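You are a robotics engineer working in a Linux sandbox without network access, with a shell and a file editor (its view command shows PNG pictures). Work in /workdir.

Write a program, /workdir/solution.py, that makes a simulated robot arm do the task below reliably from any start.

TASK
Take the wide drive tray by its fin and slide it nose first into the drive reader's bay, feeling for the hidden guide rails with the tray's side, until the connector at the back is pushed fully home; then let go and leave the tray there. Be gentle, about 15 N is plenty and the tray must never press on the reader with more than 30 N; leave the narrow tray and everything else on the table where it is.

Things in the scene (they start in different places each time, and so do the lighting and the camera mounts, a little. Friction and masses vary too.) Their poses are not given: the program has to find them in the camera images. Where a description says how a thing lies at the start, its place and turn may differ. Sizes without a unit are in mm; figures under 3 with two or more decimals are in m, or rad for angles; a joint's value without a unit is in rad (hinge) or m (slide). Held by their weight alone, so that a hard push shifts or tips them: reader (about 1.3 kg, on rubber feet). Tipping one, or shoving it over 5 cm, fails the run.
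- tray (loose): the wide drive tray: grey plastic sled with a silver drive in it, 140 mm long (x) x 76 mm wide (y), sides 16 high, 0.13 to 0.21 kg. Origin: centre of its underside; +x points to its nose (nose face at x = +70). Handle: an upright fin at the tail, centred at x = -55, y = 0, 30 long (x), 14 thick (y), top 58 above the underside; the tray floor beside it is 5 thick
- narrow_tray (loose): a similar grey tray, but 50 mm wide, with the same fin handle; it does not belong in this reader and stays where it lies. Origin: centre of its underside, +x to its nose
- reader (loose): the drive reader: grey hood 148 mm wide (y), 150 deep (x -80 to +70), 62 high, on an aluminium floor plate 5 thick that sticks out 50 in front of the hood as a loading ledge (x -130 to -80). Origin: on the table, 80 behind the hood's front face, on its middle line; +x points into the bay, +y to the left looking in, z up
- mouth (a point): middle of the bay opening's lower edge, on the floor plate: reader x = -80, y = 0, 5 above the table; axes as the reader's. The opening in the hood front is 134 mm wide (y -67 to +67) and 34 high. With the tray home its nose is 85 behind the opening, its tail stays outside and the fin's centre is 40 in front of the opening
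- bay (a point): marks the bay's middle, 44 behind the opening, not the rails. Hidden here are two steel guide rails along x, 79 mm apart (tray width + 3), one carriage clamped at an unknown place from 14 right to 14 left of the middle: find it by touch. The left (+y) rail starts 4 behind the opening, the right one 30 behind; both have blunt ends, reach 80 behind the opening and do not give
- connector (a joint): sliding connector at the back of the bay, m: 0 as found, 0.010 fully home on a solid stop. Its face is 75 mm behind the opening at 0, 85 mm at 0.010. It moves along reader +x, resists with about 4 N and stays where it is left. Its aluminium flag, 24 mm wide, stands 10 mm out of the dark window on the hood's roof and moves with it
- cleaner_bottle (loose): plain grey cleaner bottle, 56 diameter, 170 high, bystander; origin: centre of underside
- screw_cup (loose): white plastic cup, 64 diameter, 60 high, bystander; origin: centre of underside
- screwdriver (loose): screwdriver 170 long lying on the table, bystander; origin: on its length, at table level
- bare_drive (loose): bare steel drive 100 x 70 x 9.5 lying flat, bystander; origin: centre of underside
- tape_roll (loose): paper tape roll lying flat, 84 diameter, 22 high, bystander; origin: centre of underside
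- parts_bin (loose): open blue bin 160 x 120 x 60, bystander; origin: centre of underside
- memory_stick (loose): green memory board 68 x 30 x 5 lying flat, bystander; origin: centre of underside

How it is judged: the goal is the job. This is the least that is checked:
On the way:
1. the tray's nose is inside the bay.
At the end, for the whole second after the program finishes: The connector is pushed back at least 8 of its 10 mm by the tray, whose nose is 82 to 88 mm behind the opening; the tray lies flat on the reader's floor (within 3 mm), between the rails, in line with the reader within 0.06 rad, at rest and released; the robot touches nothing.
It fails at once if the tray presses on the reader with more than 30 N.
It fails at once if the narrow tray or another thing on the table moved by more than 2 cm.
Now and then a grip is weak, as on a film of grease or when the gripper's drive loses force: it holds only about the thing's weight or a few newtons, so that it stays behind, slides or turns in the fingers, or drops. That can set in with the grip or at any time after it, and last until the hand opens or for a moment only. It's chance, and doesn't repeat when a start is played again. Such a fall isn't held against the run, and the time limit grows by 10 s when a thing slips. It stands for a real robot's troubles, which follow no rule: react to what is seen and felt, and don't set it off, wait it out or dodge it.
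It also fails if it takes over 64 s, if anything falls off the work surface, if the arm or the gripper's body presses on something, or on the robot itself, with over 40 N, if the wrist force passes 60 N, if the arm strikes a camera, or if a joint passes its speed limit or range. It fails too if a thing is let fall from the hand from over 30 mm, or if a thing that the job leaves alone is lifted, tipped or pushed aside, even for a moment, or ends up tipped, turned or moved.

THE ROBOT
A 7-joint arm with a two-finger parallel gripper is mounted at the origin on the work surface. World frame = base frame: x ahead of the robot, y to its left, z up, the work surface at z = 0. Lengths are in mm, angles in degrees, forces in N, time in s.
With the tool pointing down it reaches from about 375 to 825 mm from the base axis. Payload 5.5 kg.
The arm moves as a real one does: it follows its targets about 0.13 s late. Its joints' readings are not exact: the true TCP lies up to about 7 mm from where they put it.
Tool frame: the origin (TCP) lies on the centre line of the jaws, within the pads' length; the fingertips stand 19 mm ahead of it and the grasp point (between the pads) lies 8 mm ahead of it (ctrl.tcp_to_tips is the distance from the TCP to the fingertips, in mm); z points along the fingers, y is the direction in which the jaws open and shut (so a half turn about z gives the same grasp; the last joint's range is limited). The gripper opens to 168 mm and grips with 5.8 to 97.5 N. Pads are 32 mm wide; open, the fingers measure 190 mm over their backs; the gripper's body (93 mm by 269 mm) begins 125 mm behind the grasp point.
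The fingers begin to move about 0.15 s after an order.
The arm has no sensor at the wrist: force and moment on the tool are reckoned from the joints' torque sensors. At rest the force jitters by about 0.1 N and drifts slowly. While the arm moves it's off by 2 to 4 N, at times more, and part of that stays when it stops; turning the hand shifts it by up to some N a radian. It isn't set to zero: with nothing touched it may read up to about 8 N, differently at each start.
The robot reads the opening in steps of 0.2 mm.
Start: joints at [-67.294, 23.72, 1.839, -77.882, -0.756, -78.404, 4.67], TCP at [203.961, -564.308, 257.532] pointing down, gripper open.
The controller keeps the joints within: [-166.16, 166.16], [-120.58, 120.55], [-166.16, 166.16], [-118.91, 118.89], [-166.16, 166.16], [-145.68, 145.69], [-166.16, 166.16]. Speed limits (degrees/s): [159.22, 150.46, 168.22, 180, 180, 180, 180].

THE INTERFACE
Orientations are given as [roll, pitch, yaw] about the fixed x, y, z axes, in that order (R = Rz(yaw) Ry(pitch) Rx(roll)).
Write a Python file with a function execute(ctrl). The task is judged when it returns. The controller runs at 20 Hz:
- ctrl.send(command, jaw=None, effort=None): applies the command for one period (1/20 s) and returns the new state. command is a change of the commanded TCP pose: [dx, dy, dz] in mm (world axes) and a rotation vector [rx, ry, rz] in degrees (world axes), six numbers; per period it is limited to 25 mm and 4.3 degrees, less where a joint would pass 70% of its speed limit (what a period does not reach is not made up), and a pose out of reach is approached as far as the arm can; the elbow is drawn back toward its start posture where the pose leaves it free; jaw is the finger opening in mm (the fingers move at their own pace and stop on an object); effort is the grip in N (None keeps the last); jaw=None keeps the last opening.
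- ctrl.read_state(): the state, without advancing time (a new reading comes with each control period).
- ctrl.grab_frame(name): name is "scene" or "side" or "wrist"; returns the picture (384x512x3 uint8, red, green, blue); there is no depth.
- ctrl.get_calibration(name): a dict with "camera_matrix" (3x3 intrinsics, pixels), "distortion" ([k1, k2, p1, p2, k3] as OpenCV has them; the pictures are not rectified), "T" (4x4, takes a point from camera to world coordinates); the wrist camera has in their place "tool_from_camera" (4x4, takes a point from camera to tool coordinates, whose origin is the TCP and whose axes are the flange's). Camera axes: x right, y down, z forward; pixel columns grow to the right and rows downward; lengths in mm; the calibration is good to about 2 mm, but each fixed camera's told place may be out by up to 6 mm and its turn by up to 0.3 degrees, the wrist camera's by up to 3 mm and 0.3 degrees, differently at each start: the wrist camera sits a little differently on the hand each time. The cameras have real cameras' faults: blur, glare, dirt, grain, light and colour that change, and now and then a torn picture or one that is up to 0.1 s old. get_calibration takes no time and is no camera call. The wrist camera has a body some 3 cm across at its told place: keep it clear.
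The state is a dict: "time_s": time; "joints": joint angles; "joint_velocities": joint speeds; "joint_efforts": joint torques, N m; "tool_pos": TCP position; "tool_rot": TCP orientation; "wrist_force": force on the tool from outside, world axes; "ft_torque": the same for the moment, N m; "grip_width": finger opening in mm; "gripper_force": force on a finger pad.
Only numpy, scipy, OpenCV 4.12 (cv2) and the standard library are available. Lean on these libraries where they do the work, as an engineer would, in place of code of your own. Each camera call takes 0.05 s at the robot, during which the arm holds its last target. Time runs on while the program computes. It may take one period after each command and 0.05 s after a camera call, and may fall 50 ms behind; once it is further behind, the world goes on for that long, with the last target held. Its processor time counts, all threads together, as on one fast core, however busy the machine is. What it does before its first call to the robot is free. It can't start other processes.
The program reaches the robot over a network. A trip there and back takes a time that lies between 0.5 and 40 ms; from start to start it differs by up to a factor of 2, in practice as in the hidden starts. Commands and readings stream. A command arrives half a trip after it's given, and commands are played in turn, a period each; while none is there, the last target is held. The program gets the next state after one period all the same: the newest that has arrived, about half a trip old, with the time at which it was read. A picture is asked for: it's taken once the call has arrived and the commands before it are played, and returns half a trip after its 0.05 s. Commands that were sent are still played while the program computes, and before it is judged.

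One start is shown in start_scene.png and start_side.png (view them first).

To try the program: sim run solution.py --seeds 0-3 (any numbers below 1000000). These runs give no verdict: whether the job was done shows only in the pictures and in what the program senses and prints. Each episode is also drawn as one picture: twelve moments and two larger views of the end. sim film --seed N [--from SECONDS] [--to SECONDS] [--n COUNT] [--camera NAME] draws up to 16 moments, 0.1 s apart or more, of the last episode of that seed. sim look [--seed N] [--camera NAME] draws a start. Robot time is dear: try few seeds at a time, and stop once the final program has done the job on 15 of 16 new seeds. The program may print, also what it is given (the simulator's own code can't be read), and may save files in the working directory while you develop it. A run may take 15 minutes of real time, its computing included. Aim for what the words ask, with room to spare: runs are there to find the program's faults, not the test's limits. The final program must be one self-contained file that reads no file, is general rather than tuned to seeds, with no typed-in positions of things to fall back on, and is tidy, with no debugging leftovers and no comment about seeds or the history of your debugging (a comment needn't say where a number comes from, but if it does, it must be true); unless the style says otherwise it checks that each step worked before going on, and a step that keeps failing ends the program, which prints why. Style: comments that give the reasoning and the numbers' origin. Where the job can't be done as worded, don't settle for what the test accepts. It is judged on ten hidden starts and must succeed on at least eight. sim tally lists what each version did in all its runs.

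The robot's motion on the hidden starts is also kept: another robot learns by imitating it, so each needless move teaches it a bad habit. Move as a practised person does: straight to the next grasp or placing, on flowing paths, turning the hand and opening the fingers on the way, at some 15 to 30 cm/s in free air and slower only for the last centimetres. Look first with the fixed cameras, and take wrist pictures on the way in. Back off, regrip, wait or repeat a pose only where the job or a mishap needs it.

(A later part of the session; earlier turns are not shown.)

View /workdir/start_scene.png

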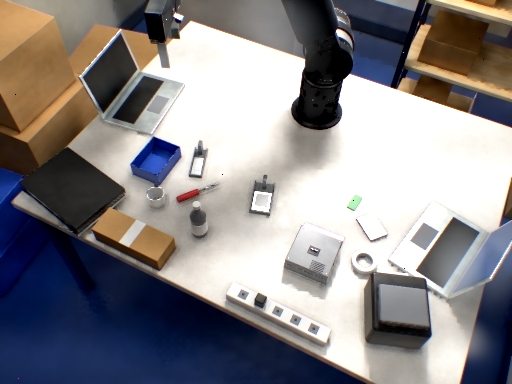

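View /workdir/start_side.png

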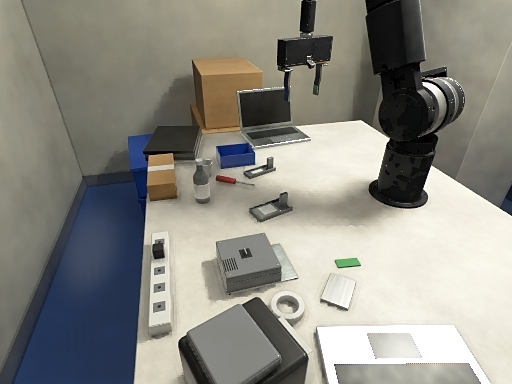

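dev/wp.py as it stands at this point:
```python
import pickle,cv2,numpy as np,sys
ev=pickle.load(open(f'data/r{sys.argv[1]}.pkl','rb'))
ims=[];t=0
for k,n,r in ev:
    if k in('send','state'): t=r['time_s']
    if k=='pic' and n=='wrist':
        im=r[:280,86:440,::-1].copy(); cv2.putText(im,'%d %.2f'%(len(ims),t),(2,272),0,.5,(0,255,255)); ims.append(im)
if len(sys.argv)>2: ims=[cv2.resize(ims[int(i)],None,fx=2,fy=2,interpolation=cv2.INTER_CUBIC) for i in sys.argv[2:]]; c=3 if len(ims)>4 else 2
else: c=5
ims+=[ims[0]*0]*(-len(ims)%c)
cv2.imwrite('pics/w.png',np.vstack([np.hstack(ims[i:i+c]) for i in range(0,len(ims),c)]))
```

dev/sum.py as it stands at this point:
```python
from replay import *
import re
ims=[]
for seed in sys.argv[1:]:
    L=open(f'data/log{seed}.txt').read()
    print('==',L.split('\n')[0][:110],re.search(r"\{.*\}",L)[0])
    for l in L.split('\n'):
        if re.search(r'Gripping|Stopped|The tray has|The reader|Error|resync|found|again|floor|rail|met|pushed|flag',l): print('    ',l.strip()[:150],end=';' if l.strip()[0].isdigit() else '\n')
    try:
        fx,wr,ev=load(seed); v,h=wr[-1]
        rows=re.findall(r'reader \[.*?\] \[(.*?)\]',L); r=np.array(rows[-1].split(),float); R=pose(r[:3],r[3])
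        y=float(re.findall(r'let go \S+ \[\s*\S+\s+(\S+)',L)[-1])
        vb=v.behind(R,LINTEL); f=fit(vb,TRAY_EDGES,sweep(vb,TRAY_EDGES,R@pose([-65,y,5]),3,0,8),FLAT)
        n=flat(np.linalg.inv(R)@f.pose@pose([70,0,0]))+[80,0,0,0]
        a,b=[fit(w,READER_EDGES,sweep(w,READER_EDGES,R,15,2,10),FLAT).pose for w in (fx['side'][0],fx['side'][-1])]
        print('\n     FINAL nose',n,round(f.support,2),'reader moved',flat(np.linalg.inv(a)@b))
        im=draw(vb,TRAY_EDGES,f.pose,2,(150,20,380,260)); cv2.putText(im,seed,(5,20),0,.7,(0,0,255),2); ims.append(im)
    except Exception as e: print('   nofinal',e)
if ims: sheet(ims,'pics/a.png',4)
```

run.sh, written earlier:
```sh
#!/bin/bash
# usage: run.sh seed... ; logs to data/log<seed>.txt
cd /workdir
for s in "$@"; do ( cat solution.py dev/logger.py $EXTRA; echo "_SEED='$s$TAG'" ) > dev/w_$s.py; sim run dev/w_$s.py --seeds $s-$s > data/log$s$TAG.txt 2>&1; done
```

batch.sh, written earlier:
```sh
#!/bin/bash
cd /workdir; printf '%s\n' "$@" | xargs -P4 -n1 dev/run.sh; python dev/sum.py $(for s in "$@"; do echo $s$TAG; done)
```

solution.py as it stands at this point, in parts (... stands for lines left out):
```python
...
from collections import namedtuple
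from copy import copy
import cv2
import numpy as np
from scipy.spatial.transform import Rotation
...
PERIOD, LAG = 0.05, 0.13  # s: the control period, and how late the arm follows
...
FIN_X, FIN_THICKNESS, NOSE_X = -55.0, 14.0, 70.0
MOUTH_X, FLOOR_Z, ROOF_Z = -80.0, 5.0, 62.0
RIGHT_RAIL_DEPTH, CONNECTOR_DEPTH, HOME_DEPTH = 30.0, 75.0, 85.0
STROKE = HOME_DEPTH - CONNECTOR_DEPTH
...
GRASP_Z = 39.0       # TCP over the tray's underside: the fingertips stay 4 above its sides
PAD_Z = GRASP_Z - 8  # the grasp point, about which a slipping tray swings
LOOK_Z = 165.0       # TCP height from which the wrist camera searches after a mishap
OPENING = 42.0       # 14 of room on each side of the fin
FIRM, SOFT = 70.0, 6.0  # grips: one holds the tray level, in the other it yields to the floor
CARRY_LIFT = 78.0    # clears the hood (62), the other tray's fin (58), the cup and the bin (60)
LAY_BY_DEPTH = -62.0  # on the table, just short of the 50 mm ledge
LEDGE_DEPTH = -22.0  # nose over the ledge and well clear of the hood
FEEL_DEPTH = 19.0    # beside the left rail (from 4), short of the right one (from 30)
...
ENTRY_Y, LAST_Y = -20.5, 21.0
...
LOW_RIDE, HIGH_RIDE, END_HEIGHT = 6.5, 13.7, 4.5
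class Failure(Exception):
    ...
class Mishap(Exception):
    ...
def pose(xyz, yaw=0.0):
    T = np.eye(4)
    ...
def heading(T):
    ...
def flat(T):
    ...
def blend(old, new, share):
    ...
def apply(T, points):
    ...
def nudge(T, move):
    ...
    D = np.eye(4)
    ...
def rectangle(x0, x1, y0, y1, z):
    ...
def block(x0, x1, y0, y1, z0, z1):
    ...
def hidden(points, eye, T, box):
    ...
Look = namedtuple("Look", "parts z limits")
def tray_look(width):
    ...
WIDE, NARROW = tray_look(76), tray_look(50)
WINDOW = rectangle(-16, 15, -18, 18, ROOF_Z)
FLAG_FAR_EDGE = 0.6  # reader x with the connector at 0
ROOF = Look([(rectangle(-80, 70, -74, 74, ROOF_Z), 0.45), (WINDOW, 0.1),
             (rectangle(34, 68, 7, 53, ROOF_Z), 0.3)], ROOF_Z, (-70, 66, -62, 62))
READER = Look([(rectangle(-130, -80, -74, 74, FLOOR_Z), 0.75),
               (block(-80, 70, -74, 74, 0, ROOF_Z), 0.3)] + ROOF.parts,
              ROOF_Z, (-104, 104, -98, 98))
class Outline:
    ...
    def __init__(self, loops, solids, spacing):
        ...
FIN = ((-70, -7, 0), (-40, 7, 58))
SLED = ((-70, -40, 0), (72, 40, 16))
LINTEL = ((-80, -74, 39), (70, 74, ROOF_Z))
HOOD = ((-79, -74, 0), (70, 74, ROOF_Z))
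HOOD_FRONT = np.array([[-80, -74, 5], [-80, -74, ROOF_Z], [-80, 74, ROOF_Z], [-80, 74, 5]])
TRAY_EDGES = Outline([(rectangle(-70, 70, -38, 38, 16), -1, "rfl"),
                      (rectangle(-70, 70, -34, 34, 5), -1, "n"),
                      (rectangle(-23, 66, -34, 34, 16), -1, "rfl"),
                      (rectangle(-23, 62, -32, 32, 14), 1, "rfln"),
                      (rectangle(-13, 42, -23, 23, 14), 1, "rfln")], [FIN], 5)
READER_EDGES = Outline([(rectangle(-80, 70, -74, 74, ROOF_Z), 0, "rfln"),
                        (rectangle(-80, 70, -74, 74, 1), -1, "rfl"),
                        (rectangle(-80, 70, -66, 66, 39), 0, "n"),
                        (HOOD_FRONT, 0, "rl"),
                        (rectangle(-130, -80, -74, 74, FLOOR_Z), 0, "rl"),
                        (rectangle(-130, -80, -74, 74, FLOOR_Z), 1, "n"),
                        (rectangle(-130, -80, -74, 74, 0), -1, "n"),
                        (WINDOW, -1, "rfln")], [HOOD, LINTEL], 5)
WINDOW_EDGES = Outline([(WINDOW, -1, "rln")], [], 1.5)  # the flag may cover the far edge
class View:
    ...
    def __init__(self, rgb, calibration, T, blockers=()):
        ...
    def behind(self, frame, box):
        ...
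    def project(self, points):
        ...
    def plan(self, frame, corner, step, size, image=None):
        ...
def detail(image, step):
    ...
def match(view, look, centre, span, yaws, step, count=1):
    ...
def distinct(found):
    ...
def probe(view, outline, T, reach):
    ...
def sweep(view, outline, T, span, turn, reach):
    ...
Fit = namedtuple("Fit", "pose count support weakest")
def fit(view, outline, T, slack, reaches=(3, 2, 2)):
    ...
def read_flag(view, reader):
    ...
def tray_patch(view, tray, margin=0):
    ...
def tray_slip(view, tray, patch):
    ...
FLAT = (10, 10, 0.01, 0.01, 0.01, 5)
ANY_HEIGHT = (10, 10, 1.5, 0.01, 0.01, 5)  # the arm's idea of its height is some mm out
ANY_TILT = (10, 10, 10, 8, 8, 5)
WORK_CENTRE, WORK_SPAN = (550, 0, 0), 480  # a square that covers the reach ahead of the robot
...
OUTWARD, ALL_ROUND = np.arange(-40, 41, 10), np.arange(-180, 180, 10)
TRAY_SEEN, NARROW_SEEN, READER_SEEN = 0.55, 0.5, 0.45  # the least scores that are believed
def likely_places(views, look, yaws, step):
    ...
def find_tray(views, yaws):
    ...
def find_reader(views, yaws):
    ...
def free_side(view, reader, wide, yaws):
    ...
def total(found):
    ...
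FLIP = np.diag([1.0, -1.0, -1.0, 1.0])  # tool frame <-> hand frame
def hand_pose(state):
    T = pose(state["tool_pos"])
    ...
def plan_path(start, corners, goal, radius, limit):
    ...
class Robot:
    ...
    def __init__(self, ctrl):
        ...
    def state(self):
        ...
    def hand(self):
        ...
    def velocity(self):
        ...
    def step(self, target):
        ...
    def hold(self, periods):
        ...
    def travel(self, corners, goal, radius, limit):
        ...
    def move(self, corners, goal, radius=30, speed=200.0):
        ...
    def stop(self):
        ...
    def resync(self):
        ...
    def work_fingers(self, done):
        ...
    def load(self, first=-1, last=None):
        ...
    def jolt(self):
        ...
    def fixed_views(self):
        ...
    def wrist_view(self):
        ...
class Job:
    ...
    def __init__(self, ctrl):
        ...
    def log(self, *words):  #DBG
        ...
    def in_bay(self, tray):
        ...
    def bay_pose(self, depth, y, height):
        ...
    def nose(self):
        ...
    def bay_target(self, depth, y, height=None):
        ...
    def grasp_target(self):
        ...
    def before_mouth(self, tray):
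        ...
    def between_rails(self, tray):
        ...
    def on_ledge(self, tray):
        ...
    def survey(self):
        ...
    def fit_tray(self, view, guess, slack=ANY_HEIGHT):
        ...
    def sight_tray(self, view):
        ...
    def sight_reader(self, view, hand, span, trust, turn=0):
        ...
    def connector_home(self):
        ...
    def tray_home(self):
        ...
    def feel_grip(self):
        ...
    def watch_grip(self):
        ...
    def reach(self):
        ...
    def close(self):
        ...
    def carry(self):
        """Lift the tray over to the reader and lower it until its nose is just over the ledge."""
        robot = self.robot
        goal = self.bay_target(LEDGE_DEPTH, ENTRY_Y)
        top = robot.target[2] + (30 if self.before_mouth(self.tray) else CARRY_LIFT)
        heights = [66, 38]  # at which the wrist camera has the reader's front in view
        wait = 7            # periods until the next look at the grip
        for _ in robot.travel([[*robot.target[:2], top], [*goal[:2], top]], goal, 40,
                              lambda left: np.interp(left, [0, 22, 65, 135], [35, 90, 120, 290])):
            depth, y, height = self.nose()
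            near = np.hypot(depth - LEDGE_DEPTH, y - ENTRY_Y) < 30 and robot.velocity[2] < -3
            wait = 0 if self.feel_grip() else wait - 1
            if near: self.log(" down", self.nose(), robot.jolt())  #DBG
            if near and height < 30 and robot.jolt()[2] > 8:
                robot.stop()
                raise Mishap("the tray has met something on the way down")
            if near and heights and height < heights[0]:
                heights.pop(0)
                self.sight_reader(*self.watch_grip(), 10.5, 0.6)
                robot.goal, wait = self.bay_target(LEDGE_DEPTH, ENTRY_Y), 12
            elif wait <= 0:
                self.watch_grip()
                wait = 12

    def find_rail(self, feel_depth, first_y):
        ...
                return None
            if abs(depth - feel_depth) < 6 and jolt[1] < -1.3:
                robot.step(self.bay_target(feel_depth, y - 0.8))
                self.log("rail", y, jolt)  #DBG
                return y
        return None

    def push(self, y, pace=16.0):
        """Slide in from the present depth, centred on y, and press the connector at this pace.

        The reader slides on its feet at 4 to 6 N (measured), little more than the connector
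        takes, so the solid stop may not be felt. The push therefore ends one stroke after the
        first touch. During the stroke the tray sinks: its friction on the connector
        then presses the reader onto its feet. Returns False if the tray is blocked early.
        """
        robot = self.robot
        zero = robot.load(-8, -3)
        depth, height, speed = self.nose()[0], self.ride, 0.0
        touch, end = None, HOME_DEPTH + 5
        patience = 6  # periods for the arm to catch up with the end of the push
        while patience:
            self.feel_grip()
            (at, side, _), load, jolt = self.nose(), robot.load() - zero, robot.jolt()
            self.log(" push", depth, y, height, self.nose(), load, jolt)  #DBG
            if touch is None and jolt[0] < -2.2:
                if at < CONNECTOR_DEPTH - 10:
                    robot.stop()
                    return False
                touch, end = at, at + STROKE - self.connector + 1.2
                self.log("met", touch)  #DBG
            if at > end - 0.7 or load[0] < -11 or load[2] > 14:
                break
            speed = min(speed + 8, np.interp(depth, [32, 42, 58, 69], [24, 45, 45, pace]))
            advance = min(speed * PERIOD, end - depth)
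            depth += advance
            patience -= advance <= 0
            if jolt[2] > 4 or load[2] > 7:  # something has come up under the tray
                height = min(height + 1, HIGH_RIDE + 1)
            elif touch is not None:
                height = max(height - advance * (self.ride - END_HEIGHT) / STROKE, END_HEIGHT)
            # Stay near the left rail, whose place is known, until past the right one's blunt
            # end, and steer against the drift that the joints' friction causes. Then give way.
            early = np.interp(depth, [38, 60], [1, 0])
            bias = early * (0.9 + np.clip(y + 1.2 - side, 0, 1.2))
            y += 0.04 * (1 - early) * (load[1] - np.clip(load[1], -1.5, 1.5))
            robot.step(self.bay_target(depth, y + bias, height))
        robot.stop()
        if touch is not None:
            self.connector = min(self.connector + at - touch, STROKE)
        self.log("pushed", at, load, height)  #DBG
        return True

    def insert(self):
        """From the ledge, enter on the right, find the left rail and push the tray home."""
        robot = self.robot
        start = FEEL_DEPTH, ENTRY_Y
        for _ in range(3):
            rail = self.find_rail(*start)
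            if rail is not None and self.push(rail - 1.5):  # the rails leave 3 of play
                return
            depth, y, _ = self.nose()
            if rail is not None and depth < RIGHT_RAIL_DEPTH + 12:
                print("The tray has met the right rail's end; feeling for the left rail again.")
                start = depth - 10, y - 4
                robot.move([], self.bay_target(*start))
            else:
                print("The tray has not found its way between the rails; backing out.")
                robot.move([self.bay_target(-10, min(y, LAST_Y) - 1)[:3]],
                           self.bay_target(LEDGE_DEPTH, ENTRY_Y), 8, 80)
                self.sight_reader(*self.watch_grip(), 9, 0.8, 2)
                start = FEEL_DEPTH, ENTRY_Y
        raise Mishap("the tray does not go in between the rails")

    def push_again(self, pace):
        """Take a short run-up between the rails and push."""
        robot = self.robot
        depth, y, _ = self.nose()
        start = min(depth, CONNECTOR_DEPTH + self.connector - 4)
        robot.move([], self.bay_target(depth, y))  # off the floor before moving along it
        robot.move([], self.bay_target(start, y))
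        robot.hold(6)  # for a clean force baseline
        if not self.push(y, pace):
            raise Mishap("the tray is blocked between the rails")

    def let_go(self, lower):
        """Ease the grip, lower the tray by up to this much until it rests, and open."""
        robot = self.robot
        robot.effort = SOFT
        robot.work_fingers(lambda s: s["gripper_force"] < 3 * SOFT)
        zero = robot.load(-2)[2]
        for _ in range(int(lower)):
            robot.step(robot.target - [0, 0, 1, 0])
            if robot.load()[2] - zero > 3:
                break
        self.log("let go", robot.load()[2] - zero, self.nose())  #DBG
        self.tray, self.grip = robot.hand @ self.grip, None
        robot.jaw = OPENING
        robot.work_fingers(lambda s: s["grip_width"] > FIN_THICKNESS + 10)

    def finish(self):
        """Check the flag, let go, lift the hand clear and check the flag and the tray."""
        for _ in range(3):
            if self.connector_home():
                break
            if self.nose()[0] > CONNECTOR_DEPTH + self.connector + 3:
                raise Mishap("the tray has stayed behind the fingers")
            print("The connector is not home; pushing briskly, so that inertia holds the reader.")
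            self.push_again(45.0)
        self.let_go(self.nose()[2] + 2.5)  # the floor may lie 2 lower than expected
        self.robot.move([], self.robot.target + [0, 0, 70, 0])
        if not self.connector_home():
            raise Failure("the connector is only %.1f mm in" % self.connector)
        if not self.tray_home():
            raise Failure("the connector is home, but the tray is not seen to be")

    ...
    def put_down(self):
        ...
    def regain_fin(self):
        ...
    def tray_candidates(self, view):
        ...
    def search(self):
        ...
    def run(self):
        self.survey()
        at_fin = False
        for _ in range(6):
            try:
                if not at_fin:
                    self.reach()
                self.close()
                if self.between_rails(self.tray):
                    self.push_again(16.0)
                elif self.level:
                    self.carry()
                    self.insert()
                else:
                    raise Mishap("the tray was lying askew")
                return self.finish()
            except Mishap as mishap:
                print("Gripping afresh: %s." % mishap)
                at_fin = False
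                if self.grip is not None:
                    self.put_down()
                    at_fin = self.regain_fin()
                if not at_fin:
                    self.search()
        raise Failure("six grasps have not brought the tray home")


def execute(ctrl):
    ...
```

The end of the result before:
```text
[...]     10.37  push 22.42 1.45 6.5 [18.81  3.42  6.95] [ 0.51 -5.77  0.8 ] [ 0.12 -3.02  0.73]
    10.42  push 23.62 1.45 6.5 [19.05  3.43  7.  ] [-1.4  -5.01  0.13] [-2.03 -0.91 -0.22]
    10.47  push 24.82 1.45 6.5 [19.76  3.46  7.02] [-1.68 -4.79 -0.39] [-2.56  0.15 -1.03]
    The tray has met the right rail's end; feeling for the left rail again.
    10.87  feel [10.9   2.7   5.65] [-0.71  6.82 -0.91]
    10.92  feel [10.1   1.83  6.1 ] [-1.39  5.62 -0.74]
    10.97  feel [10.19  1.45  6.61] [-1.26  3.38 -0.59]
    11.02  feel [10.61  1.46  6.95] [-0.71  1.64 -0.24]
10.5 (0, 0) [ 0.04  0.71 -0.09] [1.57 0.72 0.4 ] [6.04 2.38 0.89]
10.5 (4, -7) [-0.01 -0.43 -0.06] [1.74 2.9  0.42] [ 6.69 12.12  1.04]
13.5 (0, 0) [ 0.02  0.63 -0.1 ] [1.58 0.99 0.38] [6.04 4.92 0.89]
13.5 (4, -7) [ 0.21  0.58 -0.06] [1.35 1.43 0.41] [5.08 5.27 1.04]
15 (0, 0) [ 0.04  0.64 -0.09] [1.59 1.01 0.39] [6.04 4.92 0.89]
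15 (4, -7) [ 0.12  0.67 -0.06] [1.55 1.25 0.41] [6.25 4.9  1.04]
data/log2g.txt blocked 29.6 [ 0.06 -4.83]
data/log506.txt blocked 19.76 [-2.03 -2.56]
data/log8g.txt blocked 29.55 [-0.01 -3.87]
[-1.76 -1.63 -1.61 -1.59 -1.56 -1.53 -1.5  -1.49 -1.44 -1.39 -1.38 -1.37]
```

```bash
cd /workdir && python - <<'E'
import re,ast
s=open('solution.py').read()
def rep(a,b,n=1):
    global s
    assert s.count(a)==n,(a,s.count(a))
    s=s.replace(a,b)
rep('''            if touch is None and jolt[0] < -2.2:
                if at < CONNECTOR_DEPTH - 10:
                    robot.stop()
                    return False
                touch, end''','''            if at < CONNECTOR_DEPTH - 10:
                if jolt[0] < -3:  # more than the friction of setting off along the rail
                    robot.stop()
                    return False
            elif touch is None and jolt[0] < -2.2:  # about half the connector's 4 N
                touch, end''')
rep("self.watch_grip(), 10.5, 0.6)","self.watch_grip(), 13.5, 0.6)")
open('dev/debug.py','w').write(s)
s=''.join(l for l in s.splitlines(True) if '#DBG' not in l)
s=re.sub(r'\n\n\n(    # ----)',r'\n\n\1',s)
open('solution.py','w').write(s)
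t=ast.parse(s)
names={n.id for n in ast.walk(t) if isinstance(n,ast.Name) and isinstance(n.ctx,ast.Load)}|{n.attr for n in ast.walk(t) if isinstance(n,ast.Attribute)}
defs={n.name for n in ast.walk(t) if isinstance(n,(ast.FunctionDef,ast.ClassDef))}|{n.id for n in ast.walk(t) if isinstance(n,ast.Name) and isinstance(n.ctx,ast.Store)}
print('unused',defs-names, len(s.split('\n')),'lines', max(map(len,s.split('\n'))))
E
diff dev/final_v1.py solution.py; md5sum solution.py; (for r in 600-601 602-603 604-605 606-607; do sim run solution.py --seeds $r > data/final_$r.txt 2>&1 & done; wait); cat data/final_60[0-6]*.txt | grep -v 'printed:\|2 run' | sed 's/(forces smoothed.*limit)//'
```

```text
unused {'execute', '_', '__init__'} 1059 lines 100
38,40c38,41
< # rides above the floor, whose height is known to about 2 (measured). At this height its tail
< # also passes over flat things on the table (up to 9.5), and the lintel is 11.5 above its sides.
< HOVER = 6.5
---
> # rides above the floor, whose height is known to about 2 (measured). Riding low, its tail passes
> # over flat things on the table (up to 9.5). Riding high, it passes over the narrow tray's sides
> # (from 11) and still under the lintel (up to 18). The push ends at the last height.
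> LOW_RIDE, HIGH_RIDE, END_HEIGHT = 6.5, 13.7, 4.5
374c375
< TRAY_SEEN, READER_SEEN = 0.55, 0.45  # the least scores that are believed
---
> TRAY_SEEN, NARROW_SEEN, READER_SEEN = 0.55, 0.5, 0.45  # the least scores that are believed
412a414,426
> def free_side(view, reader, wide, yaws):
>     """The least y at which the wide tray, in front of the ledge, keeps 15 from the narrow one."""
>     sides = [(x, y, 0) for x in range(-70, 71, 10) for y in (-25, 25)]
>     for _, rough in match(view, NARROW, apply(reader, [-240, -40, 0]), 150, yaws, 4, 2):
>         near = heading(rough) + np.arange(-9, 10, 3)
>         score, T = match(view, NARROW, rough[:3, 3], 12, near, 2.5)[0]
>         x, y, _ = apply(np.linalg.inv(reader) @ T, sides).T
>         beside = (-295 < x) & (x < -130)  # the length of the lane, out to the lay-by's far end
>         if score > NARROW_SEEN and np.linalg.norm(T[:3, 3] - wide[:3, 3]) > 50 and beside.any():
>             return y[beside].max() + 38 + 15
>     return -np.inf
> 
> 
589a604,605
>         self.ride = LOW_RIDE  # the held tray's height over the bay's floor
>         self.lay_by_y = ENTRY_Y  # where it is put down before the ledge for a fresh grasp
606,607c622,624
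<     def bay_target(self, depth, y, height):
<         """The hand target that gives the held tray this depth, y and height."""
---
>     def bay_target(self, depth, y, height=None):
>         """The hand target that gives the held tray this depth, y and height, or its ride's."""
>         height = self.ride if height is None else height
635c652
<             for (tray_score, tray), (reader_score, reader) in zip(trays, readers):
---
>             for view, (tray_score, tray), (reader_score, reader) in zip(views, trays, readers):
638a656,659
>                     free_y = free_side(view, self.reader, tray, yaws)
>                     if free_y > ENTRY_Y:
>                         print("The narrow tray lies before the reader; passing over it.")
>                         self.ride, self.lay_by_y = HIGH_RIDE, free_y
750c771
<         goal = self.bay_target(LEDGE_DEPTH, ENTRY_Y, HOVER)
---
>         goal = self.bay_target(LEDGE_DEPTH, ENTRY_Y)
764,765c785,786
<                 self.sight_reader(*self.watch_grip(), 10.5, 0.6)
<                 robot.goal, wait = self.bay_target(LEDGE_DEPTH, ENTRY_Y, HOVER), 12
---
>                 self.sight_reader(*self.watch_grip(), 13.5, 0.6)
>                 robot.goal, wait = self.bay_target(LEDGE_DEPTH, ENTRY_Y), 12
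775,776c796,797
<         for _ in robot.travel([self.bay_target(feel_depth, first_y, HOVER)[:3]],
<                               self.bay_target(feel_depth, LAST_Y, HOVER), 6,
---
>         for _ in robot.travel([self.bay_target(feel_depth, first_y)[:3]],
>                               self.bay_target(feel_depth, LAST_Y), 6,
785c806
<                 robot.goal = self.bay_target(feel_depth, LAST_Y, HOVER)
---
>                 robot.goal = self.bay_target(feel_depth, LAST_Y)
793c814
<                 robot.step(self.bay_target(feel_depth, y - 0.8, HOVER))
---
>                 robot.step(self.bay_target(feel_depth, y - 0.8))
802c823
<         first touch. During the stroke the tray sinks a little: its friction on the connector
---
>         first touch. During the stroke the tray sinks: its friction on the connector
807c828
<         depth, hover, speed = self.nose()[0], HOVER, 0.0
---
>         depth, height, speed = self.nose()[0], self.ride, 0.0
813,814c834,835
<             if touch is None and jolt[0] < -2.2:
<                 if at < CONNECTOR_DEPTH - 10:
---
>             if at < CONNECTOR_DEPTH - 10:
>                 if jolt[0] < -3:  # more than the friction of setting off along the rail
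816a838
>             elif touch is None and jolt[0] < -2.2:  # about half the connector's 4 N
824,827c846,849
<             if jolt[2] > 4 or load[2] > 7:  # the floor has come up under the tray
<                 hover = min(hover + 1, 11)
<             elif depth > CONNECTOR_DEPTH:
<                 hover = max(hover - 0.18 * advance, HOVER - 2)
---
>             if jolt[2] > 4 or load[2] > 7:  # something has come up under the tray
>                 height = min(height + 1, HIGH_RIDE + 1)
>             elif touch is not None:
>                 height = max(height - advance * (self.ride - END_HEIGHT) / STROKE, END_HEIGHT)
833c855
<             robot.step(self.bay_target(depth, y + bias, hover))
---
>             robot.step(self.bay_target(depth, y + bias, height))
851c873
<                 robot.move([], self.bay_target(*start, HOVER))
---
>                 robot.move([], self.bay_target(*start))
854,855c876,877
<                 robot.move([self.bay_target(-10, min(y, LAST_Y) - 1, HOVER)[:3]],
<                            self.bay_target(LEDGE_DEPTH, ENTRY_Y, HOVER), 8, 80)
---
>                 robot.move([self.bay_target(-10, min(y, LAST_Y) - 1)[:3]],
>                            self.bay_target(LEDGE_DEPTH, ENTRY_Y), 8, 80)
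865,866c887,888
<         robot.move([], self.bay_target(depth, y, HOVER))  # off the floor before moving along it
<         robot.move([], self.bay_target(start, y, HOVER))
---
>         robot.move([], self.bay_target(depth, y))  # off the floor before moving along it
>         robot.move([], self.bay_target(start, y))
917c939
<         lay_by = self.bay_target(LAY_BY_DEPTH, ENTRY_Y, -FLOOR_Z)
---
>         lay_by = self.bay_target(LAY_BY_DEPTH, self.lay_by_y, -FLOOR_Z)
921c943,944
<             place, top = lay_by, here[2] + 5 * (self.nose()[2] < 20)
---
>             depth, y, _ = self.nose()
>             place, top = lay_by, max(here[2], self.bay_target(depth, y, max(self.ride, 10))[2])
922a946
>             here = self.bay_target(min(depth, LEDGE_DEPTH), y)  # straight out of the bay first
7787381a4c98b34d90806deaafdc5984  solution.py
seed 600: ran (19.57 s, 0.15 s of it while the program computed)
  peaks : {'wrist_N': 10.71, 'joint_speed': 0.19}
    The connector is not home; pushing briskly, so that inertia holds the reader.
    The connector is not home; pushing briskly, so that inertia holds the reader.
    The connector is not home; pushing briskly, so that inertia holds the reader.
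    Stopped: the connector is only 7.4 mm in.
seed 601: ran (19.1 s, 0.17 s of it while the program computed)
  peaks : {'wrist_N': 10.39, 'joint_speed': 0.2}
    Gripping afresh: the grip has gone weak.
    The tray is home and released.
seed 600 drawn, picture: /workdir/pics/film_136_600.png
seed 601 drawn, picture: /workdir/pics/film_136_601.png
seed 602: ran (14.64 s, 0.18 s of it while the program computed)
  peaks : {'wrist_N': 11.58, 'joint_speed': 0.28}
    The tray is home and released.
seed 603: ran (16.45 s, 0.12 s of it while the program computed)
  peaks : {'wrist_N': 9.32, 'joint_speed': 0.2}
    Gripping afresh: the grip has gone weak.
    The tray is home and released.
seed 602 drawn, picture: /workdir/pics/film_138_602.png
seed 603 drawn, picture: /workdir/pics/film_138_603.png
seed 604: ran (16.91 s, 0.13 s of it while the program computed)
  peaks : {'wrist_N': 6.45, 'joint_speed': 0.25}
    The tray is home and released.
seed 605: ran (15.82 s, 0.16 s of it while the program computed)
  peaks : {'wrist_N': 10.92, 'joint_speed': 0.25}
    The tray is home and released.
seed 604 drawn, picture: /workdir/pics/film_140_604.png
seed 605 drawn, picture: /workdir/pics/film_140_605.png
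seed 606: ran (14.87 s, 0.14 s of it while the program computed)
  peaks : {'wrist_N': 10.43, 'joint_speed': 0.33}
    The tray is home and released.
seed 607: ran (17.39 s, 0.14 s of it while the program computed)
  peaks : {'wrist_N': 7.97, 'joint_speed': 0.26}
    The tray is home and released.
seed 606 drawn, picture: /workdir/pics/film_134_606.png
seed 607 drawn, picture: /workdir/pics/film_134_607.png
```

View /workdir/pics/film_136_600.png

```bash
cd /workdir && cp solution.py dev/final_v2.py && cp dev/debug.py solution.py && dev/batch.sh 600; grep -vE ' feel| down|in hand' data/log600.txt | awk '/ push /{if($3<70)next} {print}' | cut -c1-140; python dev/wp.py 600
```

View /workdir/pics/w.png

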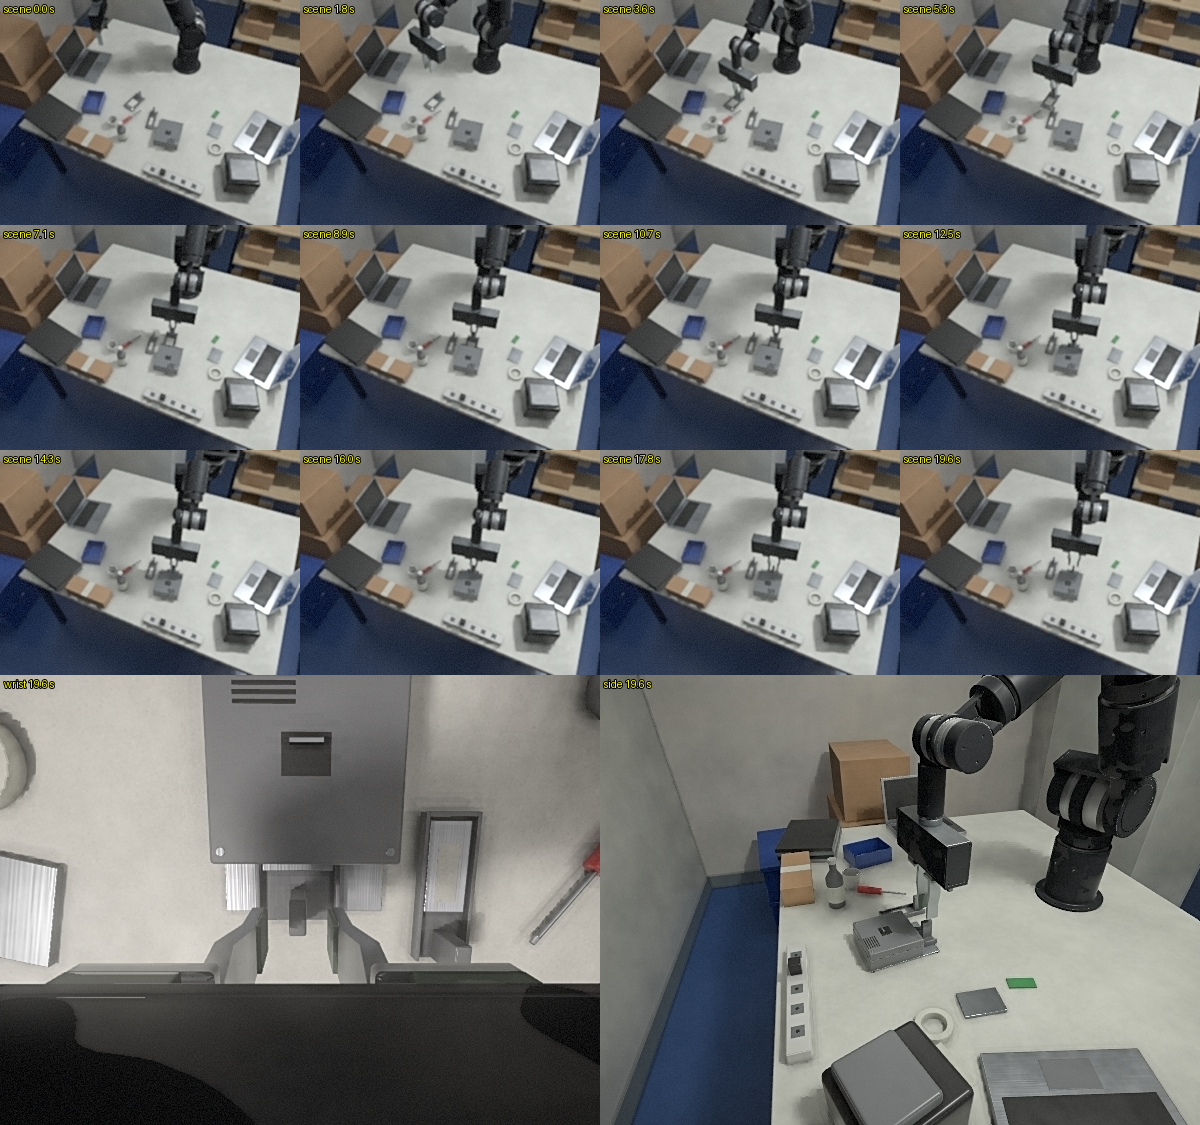

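```text
== seed 600: ran (16.22 s, 0.14 s of it while the program computed) {'wrist_N': 4.75, 'joint_speed': 0.19}
     10.34 rail 8.9 [ 0.07 -2.56  0.33];     12.44 met 73.8;     13.19 pushed 84.76 [-2.63 -1.04  1.09] 4.79;     13.25 flag 9.9;     14.72 flag 9.9;
     FINAL nose [85.17  8.56  5.    1.01] 0.7 reader moved [ 1.28 -0.19 -0.    1.03]
seed 600: ran (16.22 s, 0.14 s of it while the program computed)
  peaks (forces smoothed over 0.04 s; joint_speed as a share of its limit): {'wrist_N': 4.75, 'joint_speed': 0.19}
  printed:
      tray cand [ 496. -193.    0.  -10.] [0.87 0.86 0.57 0.73]
      tray cand [715. 435.   0.  20.] [0.28 0.53 0.39 0.49]
      tray cand [ 569. -456.    0.   10.] [0.43 0.39 0.41 0.43]
      reader cand [array([0.76, 0.69]), array([0.22, 0.21]), array([0.24, 0.09])]
      narrow 0.81 [ -99. -130.   -0.    1.] 189.0
     0.00 free -52.9
     2.42 tray [ 493.18 -198.36    0.79  -14.05] 0.81 0.62 213 [  31.34   65.21 -140.67]
     2.88 tray [ 493.3  -198.31    2.55  -13.91] 0.88 0.81 208 [   1.75   13.17 -123.23]
     4.05 tray [ 493.79 -197.07    2.64  -14.03] 0.94 0.89 202 [ 4.13 -1.18  2.12]
     4.05 grip [ 57.37   1.48 -38.72  -0.12] 13.77 69.96
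     6.01 reader [657.99 114.97   2.64   9.37] [661.34 117.55   2.64   9.76] 0.56 [  1.57  32.49 -73.93]
     6.38 reader [660.   116.52   2.64   9.6 ] [661.12 117.82   2.64   9.43] 0.54 [  0.33   7.11 -94.59]
     7.19 reader [660.67 117.3    2.64   9.5 ] [661.51 117.55   2.64   9.57] 0.4 [60.9  10.13  0.89]
    10.34 rail 8.9 [ 0.07 -2.56  0.33]
    12.04  push 70.07 7.4 6.5 [67.36  7.14  6.89] [ 1.48 -0.39  0.14] [ 0.37  0.18 -0.17]
    12.09  push 70.87 7.4 6.5 [68.35  7.15  6.93] [ 1.49 -0.36  0.23] [0.32 0.1  0.06]
    12.14  push 71.67 7.4 6.5 [69.24  7.16  6.98] [ 1.48 -0.53  0.15] [ 0.29 -0.16  0.  ]
    12.19  push 72.47 7.4 6.5 [70.08  7.16  7.03] [ 1.35 -0.54  0.14] [ 0.05 -0.16 -0.03]
    12.24  push 73.27 7.4 6.5 [70.9   7.17  7.08] [ 1.33 -0.42  0.15] [-0.07 -0.05 -0.01]
    12.29  push 74.07 7.4 6.5 [71.72  7.18  7.11] [ 1.29 -0.37  0.19] [-0.15  0.04 -0.03]
    12.34  push 74.87 7.4 6.5 [72.55  7.18  7.13] [ 1.37 -0.42  0.12] [-0.08  0.04 -0.05]
    12.39  push 75.67 7.4 6.5 [73.37  7.19  7.12] [ 1.2  -0.29 -0.04] [-0.21  0.18 -0.21]
    12.44  push 76.47 7.4 6.5 [73.8   7.18  7.06] [-2.11 -0.37  1.25] [-3.47  0.09  1.09]
    12.44 met 73.8
    12.49  push 77.27 7.4 6.34 [73.99  7.15  6.9 ] [-2.63 -0.66  1.28] [-3.96 -0.23  1.13]
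    12.54  push 78.07 7.4 6.18 [74.62  7.12  6.77] [-2.84 -0.52  1.51] [-4.13 -0.15  1.4 ]
    12.59  push 78.87 7.4 6.02 [75.56  7.07  6.7 ] [-2.69 -0.38  1.17] [-3.13 -0.02  0.79]
    12.64  push 79.67 7.4 5.86 [76.6   7.08  6.63] [-2.72 -0.51  1.52] [-2.18 -0.08  0.86]
    12.69  push 80.47 7.4 5.7 [77.62  7.08  6.55] [-2.56 -0.96  1.52] [-0.96 -0.51  0.52]
    12.74  push 81.27 7.4 5.54 [78.57  7.07  6.43] [-2.51 -1.05  1.35] [ 0.06 -0.56  0.05]
    12.79  push 82.07 7.4 5.38 [79.47  7.06  6.29] [-2.62 -1.11  1.31] [ 0.1  -0.59 -0.06]
    12.84  push 82.87 7.4 5.22 [80.33  7.07  6.13] [-2.75 -1.2   1.34] [-0.05 -0.61 -0.09]
    12.89  push 83.67 7.4 5.06 [81.18  7.07  5.98] [-2.92 -1.23  1.5 ] [-0.3  -0.5   0.11]
    12.94  push 84.47 7.4 4.9 [82.02  7.08  5.82] [-2.92 -1.1   1.17] [-0.32 -0.19 -0.26]
    12.99  push 85.0 7.4 4.79 [82.85  7.1   5.67] [-2.82 -1.23  1.24] [-0.21 -0.15 -0.14]
    13.04  push 85.0 7.4 4.79 [83.67  7.12  5.52] [-2.78 -1.34  1.22] [-0.09 -0.19 -0.16]
    13.09  push 85.0 7.4 4.79 [84.29  7.15  5.36] [-2.69 -1.2   1.25] [ 0.12 -0.04 -0.08]
    13.14  push 85.0 7.4 4.79 [84.76  7.17  5.21] [-2.63 -1.04  1.09] [ 0.22  0.15 -0.23]
    13.19 pushed 84.76 [-2.63 -1.04  1.09] 4.79
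    13.25 reader [661.09 117.43   2.64   9.53] [661.25 116.98   2.64   9.2 ] 0.68 [ 1.13  0.1  -0.74]
    13.25 flag 9.9
    13.65 let go 2.0 [86.04  7.44  3.36]
    14.72 reader [661.25 116.98   2.64   9.2 ] [660.9  116.99   2.64   9.22] 0.79 [-2.14 -2.08 48.26]
    14.72 flag 9.9
    14.78 home [85.2   8.47 -0.    0.94] 0.7
    The tray is home and released.
seed 600 drawn, picture: /workdir/pics/film_141_600.png
1 run
```

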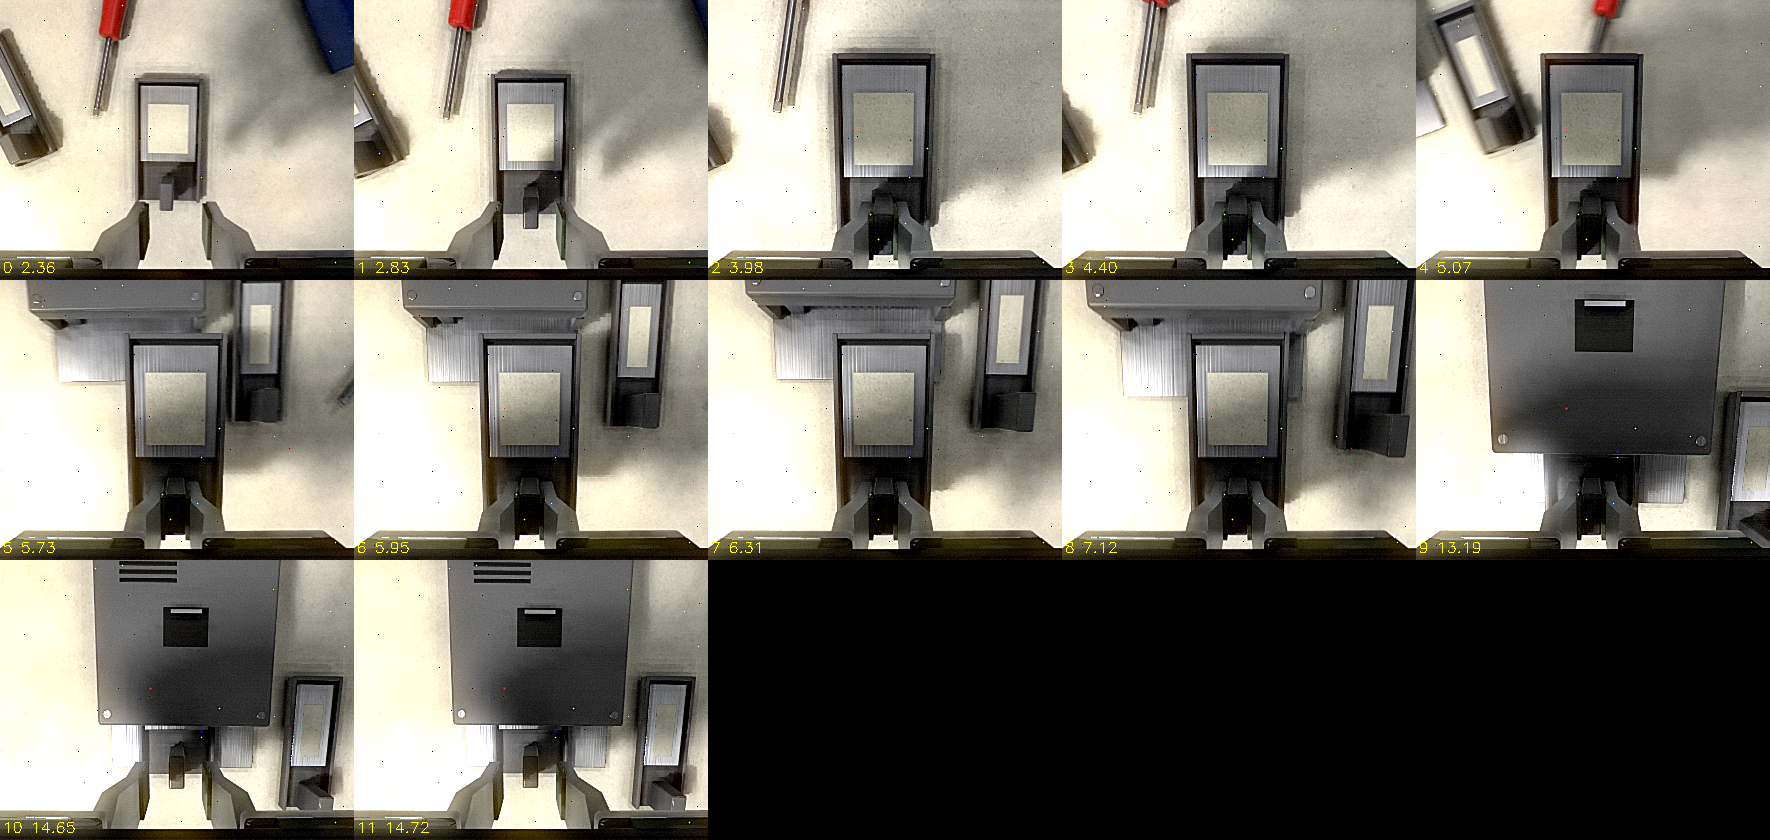

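```bash
cd /workdir && python - <<'E'
s=open('solution.py').read()
def rep(a,b,n=1):
    global s
    assert s.count(a)==n,(a,s.count(a))
    s=s.replace(a,b)
def between(a,b,new):
    global s
    s=s[:s.index(a)]+new+s[s.index(b):]
between("    def push(self","        patience = 6",'''    def push(self, y, touch=None, end=HOME_DEPTH + 5, pace=16.0):
        """Slide in from the present depth, centred on y, and press the connector at this pace.

        The reader slides on its feet at 4 to 6 N (measured), little more than the connector
        takes, so the solid stop may not be felt. Unless the depths of the touch and the end are
        given, the push therefore ends one stroke after it feels the connector. During the stroke
        the tray sinks: its friction on the connector then presses the reader onto its feet.
        Returns False if the tray is blocked early.
        """
        robot = self.robot
        zero = robot.load(-8, -3)
        depth, height, speed = self.nose()[0], self.ride, 0.0
''')
rep("            elif touch is not None:\n","            elif touch is not None and depth > touch - 2:\n")
rep('''        robot.stop()
        if touch is not None:
''','''        robot.stop()
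        self.pushes += 1
        if touch is not None:
''')
rep('''        self.ride = LOW_RIDE  #''','''        self.pushes = 0       # how often it has been pushed
        self.ride = LOW_RIDE  #''')
between("    def push_again(","    def let_go",'''    def push_again(self):
        """Take a short run-up between the rails and push, going by the flag and not by feel.

        A brisker pace and a steeper sinking both help to keep the reader from sliding.
        """
        robot = self.robot
        depth, y, _ = self.nose()
        touch = CONNECTOR_DEPTH + self.connector
        self.ride = max(self.ride, 11)
        start = self.bay_target(min(depth, touch - 4), y)
        robot.move([self.bay_target(depth, y, 9)[:3]], start, 2)  # off the floor first
        robot.hold(6)  # for a clean force baseline
        if not self.push(y, touch, HOME_DEPTH + 3, 30.0):  # the seen depth may be 3 out
            raise Mishap("the tray is blocked between the rails")

''')
between("        for _ in range(3):\n            if self.connector_home():","        self.let_go(self.nose()[2] + 2.5)",'''        while not self.connector_home() and self.pushes < 5:
            if self.nose()[0] > CONNECTOR_DEPTH + self.connector + 3:
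                raise Mishap("the tray has stayed behind the fingers")
            if self.pushes == 3:
                raise Mishap("three pushes have not brought the connector home")
            print("The connector is %.1f mm in; pushing again." % self.connector)
            self.push_again()
''')
rep("self.push_again(16.0)","self.push_again()")
open('solution.py','w').write(s)
E
cat > dev/fault4.py <<'E'

_p = Job.push
def _push(self, y, *a):
    global END_HEIGHT
    if not a and _SEED[-1] == 's': return _p(self, y, 75.0, 82.0)
    if not a and _SEED[-1] == 'n':
        e, END_HEIGHT = END_HEIGHT, self.ride; r = _p(self, y); END_HEIGHT = e; return r
    return _p(self, y, *a)
Job.push = _push
E
TAG=s EXTRA=dev/fault4.py dev/run.sh 600 & TAG=n EXTRA=dev/fault4.py dev/run.sh 9 & TAG=f EXTRA=dev/fault.py dev/run.sh 11 & wait; python dev/sum.py 600s 9n 11f; awk '/pushing again/{f=1} f' data/log600s.txt data/log9n.txt | grep -vE 'feel|down|in hand|cand' | awk '/ push /{if($3<70)next} {print}'| cut -c1-140 | head -90
```

```text
== seed 600: ran (17.46 s, 0.15 s of it while the program computed) {'wrist_N': 7.83, 'joint_speed': 0.19}
     10.35 rail 9.02 [ 0.07 -1.81  0.09];     13.00 pushed 81.69 [-2.57 -1.25  1.15] 4.6;     13.06 flag 7.9;     13.12 flag 7.9;     The connector is 7.9 mm in; pushing again.
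     14.38 pushed 86.0 [-3.52 -0.84  1.74] 6.34;     14.44 flag 10.15;     15.96 flag 9.9;
     FINAL nose [86.21  9.66  5.    1.66] 0.76 reader moved [ 2.84 -0.21 -0.    0.54]
== seed 9: ran (19.83 s, 0.19 s of it while the program computed) {'wrist_N': 10.22, 'joint_speed': 0.25}
     Gripping afresh: the tray has slipped in the fingers.
     8.06 again [4.75 1.23 1.59 0.12] 0.84 0.71 204;     13.74 rail 12.24 [-0.26 -2.   -0.31];     15.94 met 75.69;     16.69 pushed 86.81 [-3.64 -0.62 -1.01] 6.5;     16.76 flag 9.15;     18.32 flag 9.4;
     FINAL nose [85.44  1.6   5.   -0.23] 0.94 reader moved [ 1.38 -3.24 -0.    2.59]
== seed 11: ran (21.84 s, 0.45 s of it while the program computed) {'wrist_N': 5.76, 'joint_speed': 0.33}
     10.02 rail -7.2 [ 0.32 -2.61  0.8 ];     12.17 met 74.72;     12.82 pushed 85.59 [-0.   -0.01  0.35] 4.78;     12.88 flag 6.4;     12.94 flag 6.4;     Gripping afresh: the tray has stayed behind the fingers.
     13.66 again [4.54 2.07 6.46 0.69] 0.82 0.53 21;     15.03 flag 5.9;     15.09 flag 6.15;     15.15 found [81.15 -5.2   0.18  0.74] 0.0 True;     18.82 pushed 86.22 [-4.47  2.34  3.37] 4.85;     18.88 flag 9.9;     20.35 flag 9.9;
     FINAL nose [85.27 -7.78  5.    0.84] 0.74 reader moved [ 1.86  2.84  0.   -0.75]
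    The connector is 7.9 mm in; pushing again.
    13.68  push 80.83 7.62 11 [80.83  7.32 12.36] [-0.8   0.24 -0.68] [-0.74  0.22 -0.59]
    13.72  push 81.23 7.62 10.74 [80.31  7.16 12.2 ] [-0.92  0.15 -0.59] [-0.91  0.05 -0.51]
    13.78  push 82.03 7.62 10.22 [80.06  7.11 12.18] [-0.87  0.17 -0.35] [-0.67 -0.07 -0.19]
    13.82  push 83.23 7.62 9.44 [79.76  7.07 12.17] [-1.08  0.27 -0.11] [-0.6  -0.03  0.24]
    13.88  push 84.73 7.62 8.47 [79.75  7.06 12.04] [-1.57  0.31 -0.03] [-0.95  0.07  0.41]
    13.93  push 86.23 7.62 7.49 [80.73  7.15 11.75] [-0.92  0.27  0.15] [-0.11  0.06  0.62]
    13.97  push 87.73 7.62 6.52 [82.35  7.31 11.16] [-0.38  0.24  0.18] [0.54 0.03 0.61]
    14.03  push 88.0 7.62 6.34 [83.61  7.38 10.14] [-4.09 -0.19  1.54] [-2.98 -0.42  1.8 ]
    14.07  push 88.0 7.62 6.34 [84.69  7.23  8.78] [-3.64 -0.4   1.57] [-2.53 -0.66  1.65]
    14.12  push 88.0 7.62 6.34 [85.4   7.07  7.48] [-2.51 -0.44  1.33] [-1.52 -0.72  1.27]
    14.18  push 88.0 7.62 6.34 [85.69  7.11  6.55] [-3.2  -0.4   1.98] [-1.46 -0.57  1.52]
    14.22  push 88.0 7.62 6.34 [85.84  7.23  6.12] [-3.63 -0.6   1.98] [-1.37 -0.58  1.11]
    14.28  push 88.0 7.62 6.34 [86.    7.31  6.09] [-3.52 -0.84  1.74] [-0.86 -0.65  0.58]
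    14.38 pushed 86.0 [-3.52 -0.84  1.74] 6.34
    14.44 reader [660.3  116.64   2.66   9.07] [661.67 116.92   2.66   9.1 ] 0.75 [ 1.47 -0.13  0.17]
    14.44 flag 10.15
    14.89 let go 0.33 [85.82  6.97  3.55]
    15.96 reader [661.67 116.92   2.66   9.1 ] [662.6  117.19   2.66   9.28] 0.87 [-1.52 -3.23 49.11]
    15.96 flag 9.9
    16.02 home [86.19 10.11 -0.    1.85] 0.8
    The tray is home and released.
seed 600 drawn, picture: /workdir/pics/film_143_600.png
1 run
seed 9: ran (19.83 s, 0.19 s of it while the program computed)
  peaks (forces smoothed over 0.04 s; joint_speed as a share of its limit): {'wrist_N': 10.22, 'joint_speed': 0.25}
  printed:
      narrow 0.6 [-200. -175.    0.  -43.] 13.0
      narrow 0.37 [-132. -140.    0.  -39.] 64.0
     0.00 free -inf
     2.83 tray [ 527.7  -139.13    1.6   -34.91] 0.78 0.62 212 [  26.49   64.09 -145.97]
     3.30 tray [ 527.78 -138.61    2.39  -34.87] 0.76 0.63 207 [  -9.17  -13.42 -119.99]
     4.47 tray [ 526.81 -140.68    3.88  -34.7 ] 0.87 0.78 202 [2.39 0.03 1.75]
     4.47 grip [ 57.28  -0.94 -37.3    0.15] 13.77 69.96
    Gripping afresh: the tray has slipped in the fingers.
     7.74 let go 0.93 [-61.73 -20.7   -2.28]
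     8.06 again [4.75 1.23 1.59 0.12] 0.84 0.71 204
     8.47 tray [490.79   1.69   2.99   6.37] 0.85 0.71 204 [3.9  0.34 0.78]
     8.47 grip [ 60.57  -1.14 -37.13   0.16] 13.77 70.0
     9.31 reader [697.35  45.92   3.88   6.38] [705.4   51.06   3.88   6.12] 0.77 [ 58.77  11.92 -47.46]
     9.43 reader [702.18  49.01   3.88   6.23] [706.62  46.5    3.88   6.1 ] 0.7 [ -2.98  -2.54 -52.14]
    10.29 reader [704.85  47.5    3.88   6.15] [706.76  45.6    3.88   6.  ] 0.45 [49.72  9.73 -6.97]
    13.74 rail 12.24 [-0.26 -2.   -0.31]
    15.44  push 70.12 10.74 6.5 [67.47 10.45  6.88] [ 0.07 -0.85  0.12] [ 0.09 -0.11 -0.27]
    15.49  push 70.92 10.74 6.5 [68.45 10.47  6.93] [ 0.07 -0.65  0.06] [ 0.03  0.06 -0.21]
    15.54  push 71.72 10.74 6.5 [69.33 10.48  6.99] [ 0.05 -0.64  0.07] [-0.04  0.09 -0.04]
    15.59  push 72.52 10.74 6.5 [70.16 10.49  7.04] [-0.02 -0.7   0.02] [-0.12  0.08  0.05]
    15.64  push 73.32 10.74 6.5 [70.98 10.5   7.09] [-0.05 -0.72  0.21] [-0.15  0.04  0.21]
    15.69  push 74.12 10.74 6.5 [71.81 10.5   7.13] [-0.03 -0.71  0.14] [-0.11  0.    0.09]
    15.74  push 74.92 10.74 6.5 [72.63 10.51  7.13] [-0.08 -0.78  0.11] [-0.12 -0.07  0.04]
    15.79  push 75.72 10.74 6.5 [73.45 10.51  7.13] [-0.12 -0.83  0.18] [-0.13 -0.16  0.09]
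    15.84  push 76.52 10.74 6.5 [74.26 10.51  7.11] [-0.13 -0.91  0.28] [-0.11 -0.22  0.17]
    15.89  push 77.32 10.74 6.5 [75.06 10.5   7.08] [-0.11 -0.94  0.33] [-0.07 -0.21  0.21]
    15.94  push 78.12 10.74 6.5 [75.69 10.48  7.04] [-3.43 -0.95  0.86] [-3.37 -0.19  0.7 ]
    15.94 met 75.69
    15.99  push 78.92 10.74 6.5 [75.8  10.45  6.91] [-3.97 -0.56  1.16] [-3.88  0.25  0.99]
    16.04  push 79.72 10.74 6.5 [76.32 10.43  6.78] [-4.03 -0.29  1.06] [-3.92  0.58  0.85]
    16.09  push 80.52 10.74 6.5 [77.18 10.43  6.74] [-4.08 -0.27  1.16] [-3.14  0.63  0.76]
    16.14  push 81.32 10.74 6.5 [78.17 10.44  6.76] [-4.13 -0.46  0.6 ] [-2.22  0.38 -0.05]
    16.19  push 82.12 10.74 6.5 [79.16 10.45  6.81] [-4.29 -0.52  0.29] [-1.4   0.16 -0.56]
    16.24  push 82.92 10.74 6.5 [80.09 10.46  6.85] [-4.36 -0.58 -0.07] [-0.48 -0.07 -1.14]
    16.29  push 83.72 10.74 6.5 [80.98 10.45  6.87] [-4.41 -0.53 -0.02] [-0.35 -0.14 -1.03]
    16.34  push 84.52 10.74 6.5 [81.85 10.45  6.88] [-4.51 -0.46 -0.28] [-0.37 -0.08 -1.07]
    16.39  push 85.32 10.74 6.5 [82.72 10.45  6.89] [-4.62 -0.44 -0.3 ] [-0.4   0.02 -0.8 ]
    16.44  push 86.12 10.74 6.5 [83.57 10.45  6.9 ] [-4.63 -0.5  -0.42] [-0.34  0.03 -0.63]
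    16.49  push 86.89 10.74 6.5 [84.42 10.45  6.92] [-4.62 -0.49 -0.72] [-0.23  0.03 -0.71]
    16.54  push 86.89 10.74 6.5 [85.28 10.45  6.94] [-4.33 -0.47 -0.73] [ 0.14  0.03 -0.57]
    16.59  push 86.89 10.74 6.5 [86.17 10.45  6.95] [-3.85 -0.56 -1.02] [ 0.69 -0.08 -0.77]
    16.64  push 86.89 10.74 6.5 [86.81 10.46  6.94] [-3.64 -0.62 -1.01] [ 0.96 -0.15 -0.59]
    16.69 pushed 86.81 [-3.64 -0.62 -1.01] 6.5
    16.76 reader [705.8   46.55   3.88   6.08] [707.71  51.66   3.88   6.28] 0.79 [ 1.5  -0.21 -0.38]
    16.76 flag 9.15
    17.26 let go 1.44 [85.13  5.36  2.44]
    18.32 reader [707.71  51.66   3.88   6.28] [707.76  51.69   3.88   6.27] 0.79 [-2.99 -0.75 47.08]
    18.32 flag 9.4
    18.39 home [85.45  1.63 -0.   -0.19] 0.91
    The tray is home and released.
seed 9 drawn, picture: /workdir/pics/film_142_9.png
1 run
```

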